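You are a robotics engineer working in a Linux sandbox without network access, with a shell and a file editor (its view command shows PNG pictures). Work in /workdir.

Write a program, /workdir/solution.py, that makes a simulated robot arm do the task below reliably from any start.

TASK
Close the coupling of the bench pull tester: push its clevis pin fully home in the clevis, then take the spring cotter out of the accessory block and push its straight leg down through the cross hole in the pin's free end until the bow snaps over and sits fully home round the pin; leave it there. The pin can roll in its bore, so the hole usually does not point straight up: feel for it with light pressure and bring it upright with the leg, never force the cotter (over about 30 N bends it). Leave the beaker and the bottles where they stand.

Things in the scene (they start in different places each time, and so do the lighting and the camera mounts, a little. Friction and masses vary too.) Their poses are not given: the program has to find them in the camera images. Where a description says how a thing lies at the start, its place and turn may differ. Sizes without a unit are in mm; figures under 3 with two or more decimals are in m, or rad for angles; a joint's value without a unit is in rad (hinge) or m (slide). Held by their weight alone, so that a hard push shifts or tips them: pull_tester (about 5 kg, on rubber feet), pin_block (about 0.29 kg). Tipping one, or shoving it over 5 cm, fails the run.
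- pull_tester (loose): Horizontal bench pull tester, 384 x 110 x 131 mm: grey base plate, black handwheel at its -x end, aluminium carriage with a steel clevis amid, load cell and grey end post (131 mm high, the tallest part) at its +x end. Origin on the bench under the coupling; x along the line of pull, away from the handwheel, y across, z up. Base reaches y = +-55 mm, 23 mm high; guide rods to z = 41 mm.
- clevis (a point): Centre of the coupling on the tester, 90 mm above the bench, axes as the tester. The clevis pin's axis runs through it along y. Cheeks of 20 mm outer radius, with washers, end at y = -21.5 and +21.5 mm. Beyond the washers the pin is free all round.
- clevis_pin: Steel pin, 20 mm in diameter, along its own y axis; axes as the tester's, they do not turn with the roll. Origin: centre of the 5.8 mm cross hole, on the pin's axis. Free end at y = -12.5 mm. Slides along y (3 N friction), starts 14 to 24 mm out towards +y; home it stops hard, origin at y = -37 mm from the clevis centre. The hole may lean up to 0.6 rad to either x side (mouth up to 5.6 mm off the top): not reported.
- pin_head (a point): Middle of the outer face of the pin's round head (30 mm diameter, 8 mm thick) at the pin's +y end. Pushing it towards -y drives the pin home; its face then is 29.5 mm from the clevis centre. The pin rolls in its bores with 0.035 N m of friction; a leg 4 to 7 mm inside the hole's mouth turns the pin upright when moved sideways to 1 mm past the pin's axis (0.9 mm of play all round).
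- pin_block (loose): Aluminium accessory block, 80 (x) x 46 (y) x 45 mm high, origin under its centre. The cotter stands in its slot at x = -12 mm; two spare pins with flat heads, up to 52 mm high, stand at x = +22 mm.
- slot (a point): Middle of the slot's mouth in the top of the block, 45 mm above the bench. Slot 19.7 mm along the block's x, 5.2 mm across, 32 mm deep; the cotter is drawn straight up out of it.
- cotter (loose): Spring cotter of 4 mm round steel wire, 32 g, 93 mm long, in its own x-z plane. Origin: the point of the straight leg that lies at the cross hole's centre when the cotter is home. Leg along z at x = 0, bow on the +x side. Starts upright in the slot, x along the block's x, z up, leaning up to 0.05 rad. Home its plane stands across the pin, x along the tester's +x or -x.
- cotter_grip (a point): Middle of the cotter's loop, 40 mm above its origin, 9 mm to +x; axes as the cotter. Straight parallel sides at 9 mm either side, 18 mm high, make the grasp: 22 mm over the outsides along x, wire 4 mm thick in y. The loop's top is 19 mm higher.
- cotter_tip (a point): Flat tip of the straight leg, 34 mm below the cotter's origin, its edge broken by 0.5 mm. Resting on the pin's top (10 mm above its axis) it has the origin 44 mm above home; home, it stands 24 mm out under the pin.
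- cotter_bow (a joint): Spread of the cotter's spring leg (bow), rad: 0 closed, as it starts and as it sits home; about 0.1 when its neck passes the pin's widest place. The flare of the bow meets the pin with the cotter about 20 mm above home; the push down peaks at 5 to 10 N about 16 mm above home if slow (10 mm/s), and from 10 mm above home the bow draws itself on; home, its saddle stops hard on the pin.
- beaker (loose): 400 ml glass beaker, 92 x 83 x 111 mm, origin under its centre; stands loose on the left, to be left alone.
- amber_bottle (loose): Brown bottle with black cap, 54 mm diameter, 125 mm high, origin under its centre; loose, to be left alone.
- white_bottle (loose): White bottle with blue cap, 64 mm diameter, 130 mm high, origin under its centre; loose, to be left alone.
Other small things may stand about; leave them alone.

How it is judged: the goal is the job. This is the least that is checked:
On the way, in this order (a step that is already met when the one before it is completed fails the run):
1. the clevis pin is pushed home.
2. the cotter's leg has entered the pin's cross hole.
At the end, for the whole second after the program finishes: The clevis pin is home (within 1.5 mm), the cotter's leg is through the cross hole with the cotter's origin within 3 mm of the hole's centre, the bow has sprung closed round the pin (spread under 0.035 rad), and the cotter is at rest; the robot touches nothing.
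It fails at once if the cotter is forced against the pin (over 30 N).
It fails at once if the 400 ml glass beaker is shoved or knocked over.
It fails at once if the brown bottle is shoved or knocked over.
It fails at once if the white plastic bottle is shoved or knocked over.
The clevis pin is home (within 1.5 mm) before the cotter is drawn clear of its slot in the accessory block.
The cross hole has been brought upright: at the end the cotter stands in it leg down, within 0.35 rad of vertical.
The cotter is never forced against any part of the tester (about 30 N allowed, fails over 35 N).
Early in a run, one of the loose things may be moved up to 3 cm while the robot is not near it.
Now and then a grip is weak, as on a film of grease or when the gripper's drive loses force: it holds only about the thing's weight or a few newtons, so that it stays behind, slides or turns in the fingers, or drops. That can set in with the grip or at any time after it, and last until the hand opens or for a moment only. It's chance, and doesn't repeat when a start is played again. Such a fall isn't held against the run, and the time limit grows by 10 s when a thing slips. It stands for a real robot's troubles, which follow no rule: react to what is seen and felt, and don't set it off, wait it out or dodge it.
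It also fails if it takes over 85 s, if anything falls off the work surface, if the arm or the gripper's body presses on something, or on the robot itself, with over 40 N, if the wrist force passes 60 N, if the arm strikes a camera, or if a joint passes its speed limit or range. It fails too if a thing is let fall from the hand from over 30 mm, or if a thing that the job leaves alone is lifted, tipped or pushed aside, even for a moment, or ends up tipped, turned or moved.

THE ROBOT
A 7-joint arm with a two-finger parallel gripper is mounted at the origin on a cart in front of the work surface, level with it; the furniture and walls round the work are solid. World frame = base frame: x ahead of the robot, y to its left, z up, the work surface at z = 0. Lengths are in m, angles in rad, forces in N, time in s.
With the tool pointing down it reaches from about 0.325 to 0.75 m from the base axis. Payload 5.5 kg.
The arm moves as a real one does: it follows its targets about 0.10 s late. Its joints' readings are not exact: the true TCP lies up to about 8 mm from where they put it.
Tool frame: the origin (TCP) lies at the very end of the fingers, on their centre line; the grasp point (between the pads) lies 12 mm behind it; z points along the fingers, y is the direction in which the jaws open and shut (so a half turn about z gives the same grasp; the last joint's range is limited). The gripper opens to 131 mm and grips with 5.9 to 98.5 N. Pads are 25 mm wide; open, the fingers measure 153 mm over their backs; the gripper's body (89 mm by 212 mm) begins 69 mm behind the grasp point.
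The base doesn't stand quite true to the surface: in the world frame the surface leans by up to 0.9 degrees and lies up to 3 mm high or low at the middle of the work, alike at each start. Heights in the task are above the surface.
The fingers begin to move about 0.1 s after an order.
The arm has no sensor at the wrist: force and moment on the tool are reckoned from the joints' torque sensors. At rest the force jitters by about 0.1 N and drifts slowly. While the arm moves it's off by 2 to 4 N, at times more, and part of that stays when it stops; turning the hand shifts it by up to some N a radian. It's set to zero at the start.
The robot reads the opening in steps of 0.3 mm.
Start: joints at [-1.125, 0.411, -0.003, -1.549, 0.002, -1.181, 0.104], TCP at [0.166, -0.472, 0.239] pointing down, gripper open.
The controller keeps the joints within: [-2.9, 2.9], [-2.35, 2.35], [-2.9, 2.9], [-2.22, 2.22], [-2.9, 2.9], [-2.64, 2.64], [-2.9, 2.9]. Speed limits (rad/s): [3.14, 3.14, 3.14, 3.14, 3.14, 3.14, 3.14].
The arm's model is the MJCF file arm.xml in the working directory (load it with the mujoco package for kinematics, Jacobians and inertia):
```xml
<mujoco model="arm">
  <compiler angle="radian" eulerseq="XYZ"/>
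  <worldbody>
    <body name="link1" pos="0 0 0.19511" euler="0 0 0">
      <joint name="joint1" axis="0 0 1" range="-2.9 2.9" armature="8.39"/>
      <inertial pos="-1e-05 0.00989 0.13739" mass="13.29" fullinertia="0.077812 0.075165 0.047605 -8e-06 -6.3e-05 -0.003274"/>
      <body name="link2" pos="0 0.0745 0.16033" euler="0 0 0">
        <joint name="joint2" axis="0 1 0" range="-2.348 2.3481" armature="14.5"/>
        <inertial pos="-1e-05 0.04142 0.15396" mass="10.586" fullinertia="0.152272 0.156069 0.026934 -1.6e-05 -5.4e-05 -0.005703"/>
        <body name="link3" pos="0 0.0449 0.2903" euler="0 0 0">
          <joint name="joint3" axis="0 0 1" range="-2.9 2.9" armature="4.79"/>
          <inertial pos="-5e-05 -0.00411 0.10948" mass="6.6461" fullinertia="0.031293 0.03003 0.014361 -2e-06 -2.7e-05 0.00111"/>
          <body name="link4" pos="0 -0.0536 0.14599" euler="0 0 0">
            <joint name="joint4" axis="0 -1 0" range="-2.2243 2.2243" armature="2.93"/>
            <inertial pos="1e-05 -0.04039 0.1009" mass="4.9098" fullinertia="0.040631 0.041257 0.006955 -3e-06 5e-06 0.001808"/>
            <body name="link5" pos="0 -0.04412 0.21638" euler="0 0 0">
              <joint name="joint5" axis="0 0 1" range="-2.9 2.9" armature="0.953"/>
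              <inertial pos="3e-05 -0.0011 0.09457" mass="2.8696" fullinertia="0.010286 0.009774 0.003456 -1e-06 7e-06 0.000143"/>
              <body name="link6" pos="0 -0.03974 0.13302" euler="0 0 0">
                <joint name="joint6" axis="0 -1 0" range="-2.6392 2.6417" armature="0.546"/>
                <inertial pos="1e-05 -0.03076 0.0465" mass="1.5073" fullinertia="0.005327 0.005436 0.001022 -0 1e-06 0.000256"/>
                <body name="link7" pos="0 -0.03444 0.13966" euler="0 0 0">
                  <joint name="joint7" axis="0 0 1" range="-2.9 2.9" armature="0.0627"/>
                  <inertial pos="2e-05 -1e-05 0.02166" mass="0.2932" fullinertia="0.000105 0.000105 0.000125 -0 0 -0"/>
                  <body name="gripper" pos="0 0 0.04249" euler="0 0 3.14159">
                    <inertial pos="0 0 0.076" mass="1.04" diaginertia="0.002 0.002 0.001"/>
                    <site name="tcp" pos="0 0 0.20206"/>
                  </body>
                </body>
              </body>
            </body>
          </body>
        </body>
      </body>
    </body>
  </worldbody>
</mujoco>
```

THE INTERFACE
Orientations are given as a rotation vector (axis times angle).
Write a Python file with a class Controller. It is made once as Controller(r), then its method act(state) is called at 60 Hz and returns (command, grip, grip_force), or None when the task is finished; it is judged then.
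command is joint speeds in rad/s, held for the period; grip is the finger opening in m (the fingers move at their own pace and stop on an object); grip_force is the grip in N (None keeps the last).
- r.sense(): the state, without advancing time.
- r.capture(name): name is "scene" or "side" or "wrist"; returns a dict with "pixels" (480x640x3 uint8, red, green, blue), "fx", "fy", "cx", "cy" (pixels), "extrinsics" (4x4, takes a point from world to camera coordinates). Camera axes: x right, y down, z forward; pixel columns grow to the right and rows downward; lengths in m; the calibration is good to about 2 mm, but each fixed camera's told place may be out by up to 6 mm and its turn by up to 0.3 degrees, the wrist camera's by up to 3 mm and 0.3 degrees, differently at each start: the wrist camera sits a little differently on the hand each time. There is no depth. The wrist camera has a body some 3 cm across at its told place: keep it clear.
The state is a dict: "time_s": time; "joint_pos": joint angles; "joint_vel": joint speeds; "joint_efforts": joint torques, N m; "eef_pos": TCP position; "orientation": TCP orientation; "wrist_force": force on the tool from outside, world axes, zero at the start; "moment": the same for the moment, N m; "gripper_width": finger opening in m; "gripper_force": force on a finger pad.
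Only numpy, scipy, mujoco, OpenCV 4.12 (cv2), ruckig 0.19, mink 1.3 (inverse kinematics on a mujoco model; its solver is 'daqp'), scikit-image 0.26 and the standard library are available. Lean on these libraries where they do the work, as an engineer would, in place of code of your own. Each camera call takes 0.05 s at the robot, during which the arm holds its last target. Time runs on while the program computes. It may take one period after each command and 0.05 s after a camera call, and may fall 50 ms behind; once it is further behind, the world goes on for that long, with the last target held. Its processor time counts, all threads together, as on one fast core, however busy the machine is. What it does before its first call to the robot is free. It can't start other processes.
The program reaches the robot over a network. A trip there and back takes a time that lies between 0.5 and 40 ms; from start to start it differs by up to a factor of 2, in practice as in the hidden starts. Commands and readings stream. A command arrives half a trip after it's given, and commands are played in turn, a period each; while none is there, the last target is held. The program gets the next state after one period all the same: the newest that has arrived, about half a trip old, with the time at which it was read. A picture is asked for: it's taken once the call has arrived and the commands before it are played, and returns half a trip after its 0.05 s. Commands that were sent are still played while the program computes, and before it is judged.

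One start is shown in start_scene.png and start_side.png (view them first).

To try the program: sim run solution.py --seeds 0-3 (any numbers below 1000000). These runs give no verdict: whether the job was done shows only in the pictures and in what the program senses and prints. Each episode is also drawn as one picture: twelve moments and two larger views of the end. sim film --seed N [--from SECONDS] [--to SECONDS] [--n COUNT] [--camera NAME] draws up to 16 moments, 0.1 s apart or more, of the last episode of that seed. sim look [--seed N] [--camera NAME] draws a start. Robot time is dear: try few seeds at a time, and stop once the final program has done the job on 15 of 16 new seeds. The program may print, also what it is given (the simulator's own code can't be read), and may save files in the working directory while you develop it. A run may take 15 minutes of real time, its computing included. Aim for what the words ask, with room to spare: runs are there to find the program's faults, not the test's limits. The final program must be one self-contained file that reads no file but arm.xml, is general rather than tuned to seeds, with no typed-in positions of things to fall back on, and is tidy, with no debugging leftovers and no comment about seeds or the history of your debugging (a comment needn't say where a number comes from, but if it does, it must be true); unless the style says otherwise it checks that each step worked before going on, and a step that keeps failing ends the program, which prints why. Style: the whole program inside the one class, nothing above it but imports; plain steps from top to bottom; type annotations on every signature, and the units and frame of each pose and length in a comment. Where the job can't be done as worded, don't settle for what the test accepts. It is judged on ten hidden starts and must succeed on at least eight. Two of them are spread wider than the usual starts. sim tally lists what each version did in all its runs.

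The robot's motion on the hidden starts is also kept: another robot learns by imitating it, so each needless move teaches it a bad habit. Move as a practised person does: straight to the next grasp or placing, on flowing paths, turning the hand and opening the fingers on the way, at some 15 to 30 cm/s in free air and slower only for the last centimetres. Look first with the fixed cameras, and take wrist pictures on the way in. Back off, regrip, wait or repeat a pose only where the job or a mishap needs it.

View /workdir/start_scene.png

View /workdir/start_side.png

```bash
cd /workdir; ls -la; sim --help; sim run --help; sim look --help; sim film --help; nproc; python --version
```

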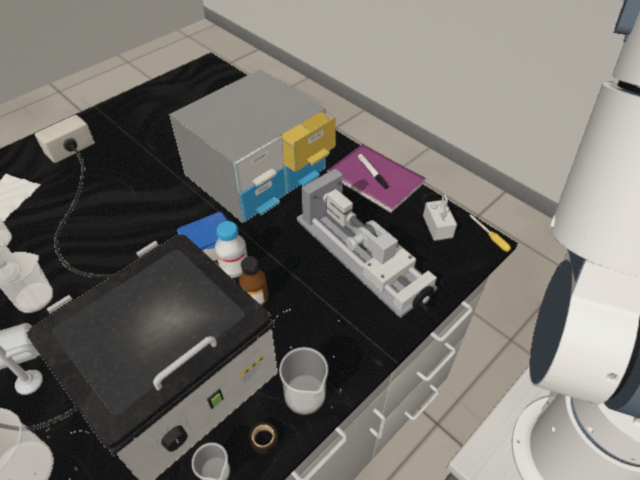

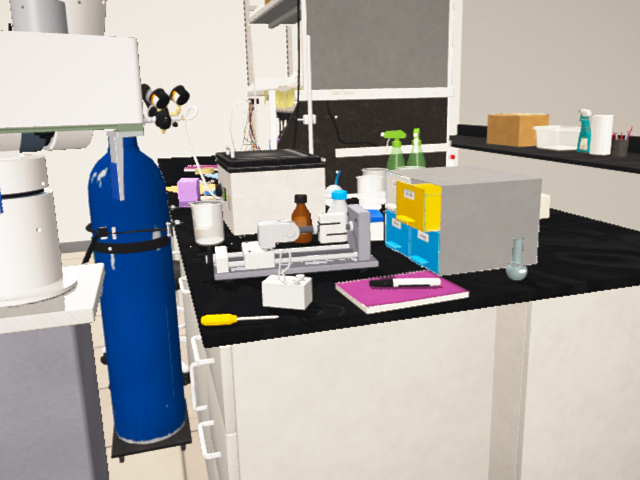

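```text
total 832
drwxr-xr-x  3 agent agent   4096 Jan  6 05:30 .
drwxr-xr-x 23 root  root    4096 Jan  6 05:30 ..
-rw-r--r--  1 agent agent   2440 Jan  1  1970 arm.xml
drwxr-xr-x  2 agent agent   4096 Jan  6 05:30 pics
-rw-r--r--  1 agent agent 438928 Jan  1  1970 start_scene.png
-rw-r--r--  1 agent agent 391042 Jan  1  1970 start_side.png
usage: sim [-h] {run,look,film,tally} ...

positional arguments:
  {run,look,film,tally}

options:
  -h, --help            show this help message and exit
usage: sim run [-h] [--seeds SEEDS] [--film] program

positional arguments:
  program

options:
  -h, --help     show this help message and exit
  --seeds SEEDS
  --film
usage: sim look [-h] [--seed SEED] [--camera CAMERA]

options:
  -h, --help       show this help message and exit
  --seed SEED
  --camera CAMERA
usage: sim film [-h] [--seed SEED] [--from START] [--to STOP] [--n N]
                [--camera CAMERA]

options:
  -h, --help       show this help message and exit
  --seed SEED
  --from START
  --to STOP
  --n N
  --camera CAMERA
4
Python 3.13.15
```

```bash
cd /workdir; for s in 0 1 2 3; do sim look --seed $s; done; sim look --seed 0 --camera wrist; ls pics; sim tally
```

```text
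picture: /workdir/pics/look_1.png
picture: /workdir/pics/look_2.png
picture: /workdir/pics/look_3.png
picture: /workdir/pics/look_4.png
picture: /workdir/pics/look_5.png
look_1.png
look_2.png
look_3.png
look_4.png
look_5.png
no runs yet
```

View /workdir/pics/look_1.png

View /workdir/pics/look_2.png

View /workdir/pics/look_5.png

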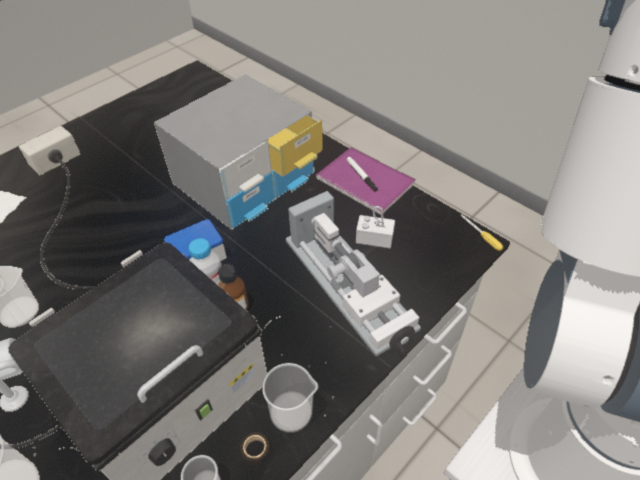

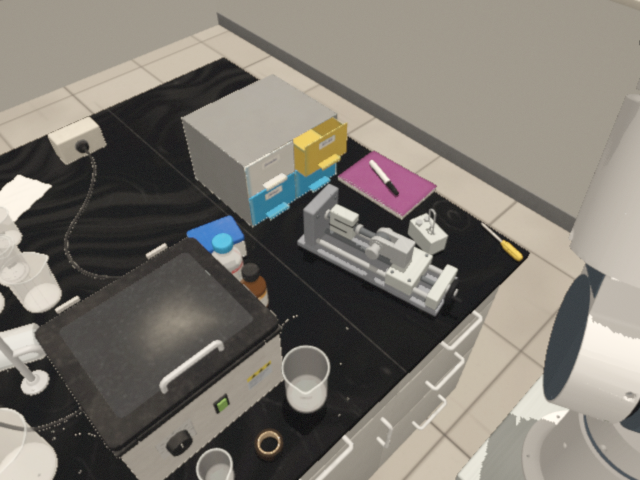

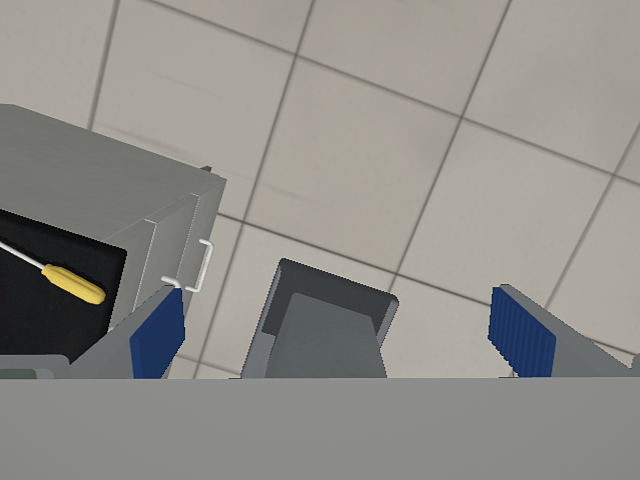

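```bash
cd /workdir; mkdir -p dev data; cat > dev/probe0.py <<'E'
import numpy as np, pickle, os, time
class Controller:
    def __init__(s,r):
        s.r=r
    def act(s,st):
        d={n:s.r.capture(n) for n in ("scene","side","wrist")}
        d['state']=st
        k=len([f for f in os.listdir('/workdir/data') if f.startswith('start_')])
        fn=f'/workdir/data/start_{time.time():.3f}.pkl'
        pickle.dump(d,open(fn,'wb'))
        print(fn)
        np.set_printoptions(precision=4,suppress=True)
        for n in ("scene","side","wrist"):
            c=d[n]; print(n,c['fx'],c['fy'],c['cx'],c['cy'],list(c.keys())); print(np.linalg.inv(c['extrinsics']))
        print(st)
        return None
E
sim run dev/probe0.py --seeds 0-1; ls data
```

```text
seed 0: ran (1.47 s)
  peaks (forces smoothed over 0.04 s; joint_speed as a share of its limit): {'wrist_N': 0.65, 'joint_speed': 0.0}
  printed:
    /workdir/data/start_1799213480.141.pkl
    scene 523.0146480552363 523.0146480552363 318.7611892369704 234.79474920266162 ['pixels', 'fx', 'fy', 'cx', 'cy', 'extrinsics']
    [[-0.7209 -0.5143  0.4645  0.0899]
     [-0.6928  0.5526 -0.4634  0.497 ]
     [-0.0184 -0.6559 -0.7547  0.9221]
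     [ 0.      0.      0.      1.    ]]
    side 567.3272662979588 567.3272662979588 321.75507410791283 228.6574483651464 ['pixels', 'fx', 'fy', 'cx', 'cy', 'extrinsics']
    [[ 0.9576 -0.0885  0.2743  0.2677]
     [-0.2868 -0.2008  0.9367 -1.2455]
     [-0.0279 -0.9756 -0.2177  0.3683]
     [ 0.      0.      0.      1.    ]]
    wrist 452.94955471474117 452.94955471474117 318.8716050854602 243.55113895950072 ['pixels', 'fx', 'fy', 'cx', 'cy', 'extrinsics']
    [[-0.9434 -0.3198 -0.0875  0.1961]
     [-0.3316  0.9098  0.2495 -0.5368]
     [-0.0001  0.2644 -0.9644  0.4143]
     [ 0.      0.      0.      1.    ]]
    {'time_s': 0.0, 'joint_pos': array([-1.1254,  0.4182, -0.002 , -1.556 ,  0.0028, -1.1811,  0.1039]), 'joint_vel': array([-0.0036,  0.0002, -0.0029, -0.0002, -0.0001,  0.002 ,  0.0005]), 'joint_efforts': array([ -0.2626, -56.8872,  -4.8499,  21.8843,  -1.8949,  -0.1447,
             0.0486]), 'eef_pos': array([ 0.165 , -0.4674,  0.2327]), 'orientation': array([-2.5572,  1.8106,  0.0174]), 'wrist_force': array([0., 0., 0.]), 'moment': array([-0.0022, -0.0014, -0.0033]), 'gripper_force': 0.0, 'gripper_width': 0.13104}
seed 1: ran (1.47 s)
  peaks (forces smoothed over 0.04 s; joint_speed as a share of its limit): {'wrist_N': 0.65, 'joint_speed': 0.0}
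  printed:
    /workdir/data/start_1799213480.434.pkl
    scene 523.0146480552363 523.0146480552363 318.7611892369704 234.79474920266162 ['pixels', 'fx', 'fy', 'cx', 'cy', 'extrinsics']
    [[-0.6825 -0.5475  0.4842  0.1061]
     [-0.7309  0.5158 -0.4469  0.5153]
     [-0.005  -0.6589 -0.7522  0.9248]
     [ 0.      0.      0.      1.    ]]
    side 567.3272662979588 567.3272662979588 321.75507410791283 228.6574483651464 ['pixels', 'fx', 'fy', 'cx', 'cy', 'extrinsics']
    [[ 0.9613 -0.0837  0.2626  0.2854]
     [-0.2751 -0.2368  0.9318 -1.2406]
     [-0.0158 -0.968  -0.2506  0.3915]
     [ 0.      0.      0.      1.    ]]
    wrist 452.94955471474117 452.94955471474117 318.8716050854602 243.55113895950072 ['pixels', 'fx', 'fy', 'cx', 'cy', 'extrinsics']
    [[-0.9434 -0.3198 -0.0876  0.1961]
     [-0.3316  0.9098  0.2496 -0.5368]
     [-0.0002  0.2645 -0.9644  0.4143]
     [ 0.      0.      0.      1.    ]]
    {'time_s': 0.0, 'joint_pos': array([-1.1253,  0.4183, -0.002 , -1.556 ,  0.0028, -1.1811,  0.1039]), 'joint_vel': array([-0.0034,  0.0008,  0.0002,  0.0012,  0.0001,  0.0008,  0.001 ]), 'joint_efforts': array([ -0.2555, -56.8343,  -4.8245,  21.9471,  -1.8478,  -0.1244,
             0.0478]), 'eef_pos': array([ 0.165 , -0.4674,  0.2327]), 'orientation': array([-2.5572,  1.8106,  0.0174]), 'wrist_force': array([0., 0., 0.]), 'moment': array([ 0.0032, -0.0074,  0.0022]), 'gripper_force': 0.0, 'gripper_width': 0.13104}
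2 run
start_1799213480.141.pkl
start_1799213480.434.pkl
```

```bash
cd /workdir; sim run dev/probe0.py --seeds 2-15 | grep pkl; cat > dev/c.py <<'E'
import numpy as np, pickle, glob, cv2, mujoco
from scipy.spatial.transform import Rotation as Rot
np.set_printoptions(precision=4,suppress=True,linewidth=150)
def starts(): return [pickle.load(open(f,'rb')) for f in sorted(glob.glob('/workdir/data/start_*.pkl'))]
def save(fn,im): cv2.imwrite('/workdir/pics/'+fn,im[...,::-1] if im.ndim==3 else im)
def proj(c,P):
    P=np.asarray(P,float);E=c['extrinsics'];q=P@E[:3,:3].T+E[:3,3]
    return np.stack([c['fx']*q[...,0]/q[...,2]+c['cx'],c['fy']*q[...,1]/q[...,2]+c['cy']],-1)
def back(c,uv,z):
    T=np.linalg.inv(c['extrinsics']);d=T[:3,:3]@[(uv[0]-c['cx'])/c['fx'],(uv[1]-c['cy'])/c['fy'],1]
    return T[:3,3]+d*(z-T[2,3])/d[2]
def grid(ims,n):
    while len(ims)%n: ims=ims+[ims[0]*0]
    return np.vstack([np.hstack(ims[i:i+n]) for i in range(0,len(ims),n)])
E
cat > dev/a.py <<'E'
from c import *
S=starts()
def ortho(c,z):
    x,y=np.meshgrid(np.arange(.25,.85,.0015),np.arange(.15,-.5,-.0015))
    uv=proj(c,np.stack([x,y,x*0+z],-1)).astype(np.float32)
    return cv2.remap(c['pixels'],uv[...,0],uv[...,1],cv2.INTER_LINEAR)
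save('o.png',grid([ortho(s['scene'],0.02) for s in S],4))
save('s.png',grid([cv2.resize(s['side']['pixels'][160:340,160:460],None,fx=1.6,fy=1.6) for s in S],4))
s=S[0];st=s['state'];T=np.eye(4);T[:3,:3]=Rot.from_rotvec(st['orientation']).as_matrix();T[:3,3]=st['eef_pos']
for s in S[:4]:print(np.linalg.inv(s['wrist']['extrinsics']@T))
E
cd dev; python a.py
```

View /workdir/pics/o.png

View /workdir/pics/s.png

```text
    /workdir/data/start_1799213496.885.pkl
    /workdir/data/start_1799213496.850.pkl
    /workdir/data/start_1799213498.803.pkl
    /workdir/data/start_1799213498.849.pkl
    /workdir/data/start_1799213501.512.pkl
    /workdir/data/start_1799213501.743.pkl
    /workdir/data/start_1799213503.574.pkl
    /workdir/data/start_1799213503.818.pkl
    /workdir/data/start_1799213505.779.pkl
    /workdir/data/start_1799213506.325.pkl
    /workdir/data/start_1799213508.022.pkl
    /workdir/data/start_1799213508.371.pkl
    /workdir/data/start_1799213509.980.pkl
    /workdir/data/start_1799213510.997.pkl
[[-0.0006 -0.968  -0.251   0.0732]
 [ 1.     -0.0006 -0.     -0.0064]
 [-0.0002 -0.251   0.968  -0.1826]
 [ 0.      0.      0.      1.    ]]
[[-0.0006 -0.968  -0.2511  0.0732]
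 [ 1.     -0.0006 -0.     -0.0064]
 [-0.0001 -0.2511  0.968  -0.1826]
 [ 0.      0.      0.      1.    ]]
[[-0.0006 -0.968  -0.251   0.0732]
 [ 1.     -0.0006 -0.     -0.0063]
 [-0.0002 -0.251   0.968  -0.1826]
 [ 0.      0.      0.      1.    ]]
[[-0.0006 -0.968  -0.251   0.0732]
 [ 1.     -0.0006 -0.     -0.0063]
 [-0.0002 -0.251   0.968  -0.1826]
 [ 0.      0.      0.      1.    ]]
```

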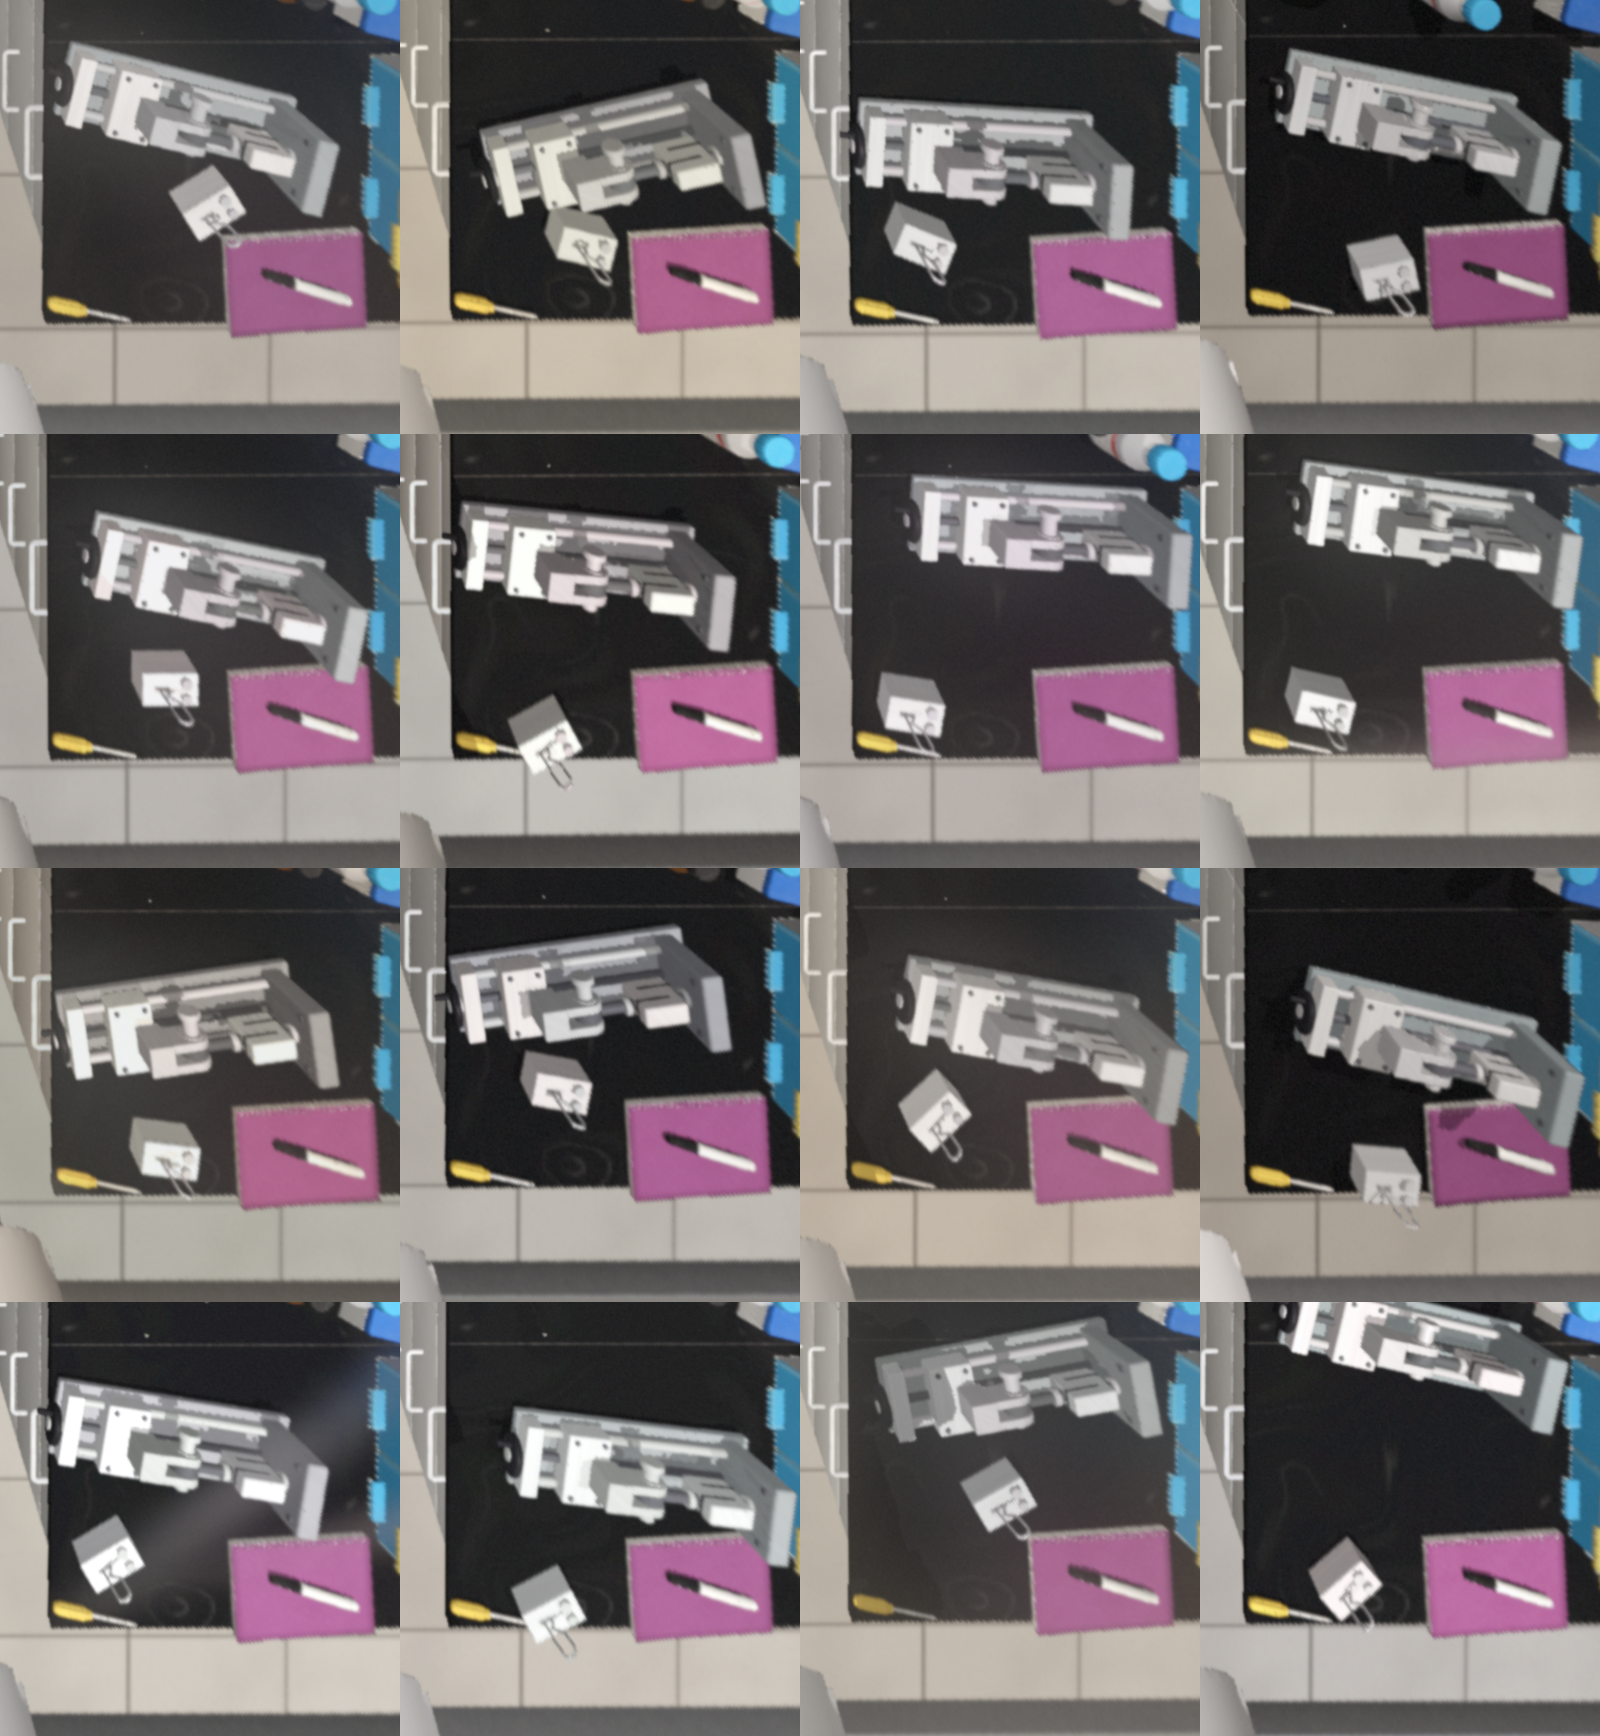

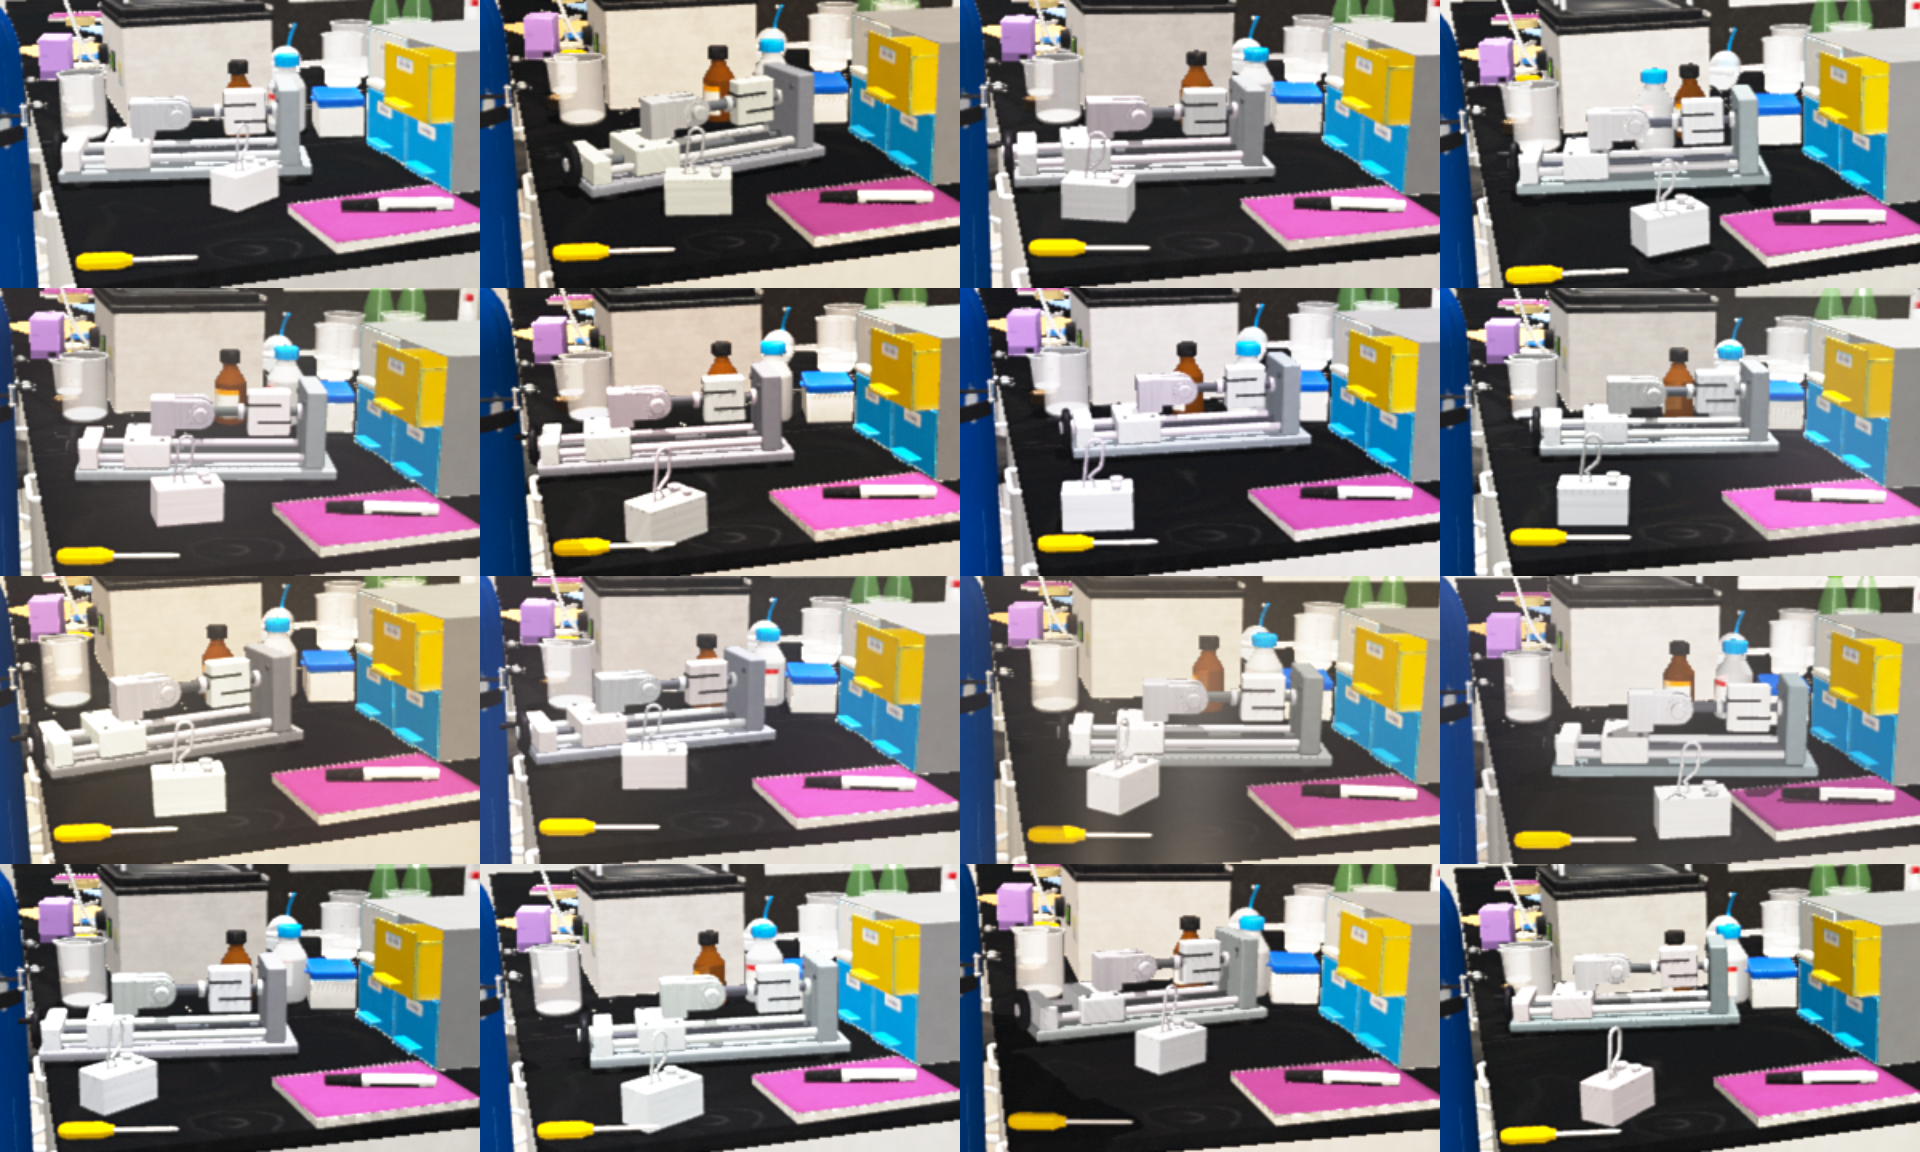

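```bash
cd /workdir; cat > dev/base.txt <<'E'
import numpy as np, pickle, time, mujoco, mink, ruckig, cv2
from scipy.spatial.transform import Rotation as Rot
class Base:
    DT=1/60
    def __init__(s,r):
        s.r=r
        s.model=mujoco.MjModel.from_xml_path('arm.xml')
        s.cfg=mink.Configuration(s.model)
        s.task=mink.FrameTask('tcp','site',position_cost=1.0,orientation_cost=0.5)
        s.post=mink.PostureTask(s.model,cost=[0,0,0.003,0,0,0,0])
        s.post.set_target(np.zeros(7))
        s.otg=ruckig.Ruckig(5,s.DT); s.inp=ruckig.InputParameter(5); s.out=ruckig.OutputParameter(5)
        s.grip=0.131; s.force=40; s.gen=None; s.log=[]; s.pics=[]; s.tag=''
    def rot(s,yaw,tilt):
        return (Rot.from_euler('z',yaw)*Rot.from_euler('x',tilt)).as_matrix()@np.array([[0,-1,0],[-1,0,0],[0,0,-1.]])
    def act(s,st):
        s.st=st
        if s.gen is None:
            s.cfg.update(np.array(st['joint_pos']))
            T=s.cfg.get_transform_frame_to_world('tcp','site').as_matrix()
            print(T[:3,3]-st['eef_pos'])
            s.pose=np.r_[T[:3,3],np.arctan2(-T[1,1],-T[0,1]),0]
            s.inp.current_position=s.pose; s.gen=s.run()
        try: next(s.gen)
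        except StopIteration:
            pickle.dump(dict(log=s.log,pics=s.pics),open(f'/workdir/data/{s.name}.pkl','wb')); return None
        s.task.set_target(mink.SE3.from_rotation_and_translation(mink.SO3.from_matrix(s.rot(*s.pose[3:])),s.pose[:3]))
        v=mink.solve_ik(s.cfg,[s.task,s.post],s.DT,'daqp',1e-8)
        v/=max(1,np.abs(v).max()/2)
        s.cfg.integrate_inplace(v,s.DT)
        s.log.append(dict(st,cmd=s.pose.copy(),q=s.cfg.q.copy(),tag=s.tag))
        return v,s.grip,s.force
    def move(s,p,v=0.25):
        s.inp.target_position=p; s.inp.max_velocity=[v,v,v,1.2,1.2]; s.inp.max_acceleration=[.8,.8,.8,4,4]; s.inp.max_jerk=[5,5,5,25,25]
        while True:
            res=s.otg.update(s.inp,s.out); s.out.pass_to_input(s.inp); s.pose=np.array(s.out.new_position); yield
            if res!=ruckig.Result.Working: break
    def wait(s,t):
        for _ in range(int(t*60)): yield
    def snap(s,tag,names=('wrist',)):
        for n in names: s.pics.append(dict(s.r.capture(n),name=n,tag=tag,st=s.r.sense(),cmd=s.pose.copy()))
E
cd dev; python -c "
from c import *
s=starts()[0]
print(back(s['scene'],(376,223),.045))
"
cat base.txt - > probe1.py <<'E'
class Controller(Base):
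    name='survey0'
    def run(s):
        s.snap('start',('scene','side','wrist'))
        B=np.array([0.53,-0.14]);C=np.array([0.513,-0.01]);yaw=-0.225
        yield from s.move([0.45,-0.25,0.24,0,0]); yield from s.wait(.3); s.snap('a')
        for g in (0.10,0.06,0.04,0.022,0.0):
            s.grip=g; yield from s.wait(.6); s.snap('g')
        s.grip=.131
        for p in ([*B,.16,0.5,0],[B[0]-.02,B[1]-.06,.14,0.5,0],[B[0]-.02,B[1]-.06,.16,0.5,0.6],[B[0]-.0,B[1]-.0,.18,-0.8,0],[*C,.28,yaw,0],[C[0],C[1]+.05,.16,yaw,0],[C[0],C[1]-.03,.16,yaw,0],[C[0]-.09,C[1]-.01,.16,yaw,0],[C[0]+.09,C[1]-.05,.17,yaw,0],[C[0],C[1]-.05,.2,yaw,0.5],[C[0],C[1]+.1,.2,yaw,-0.5],[C[0],C[1],.2,yaw-1.4,0]):
            yield from s.move(p); yield from s.wait(.4); s.snap('v')
E
```

```text
[ 0.5595 -0.1552  0.045 ]
```

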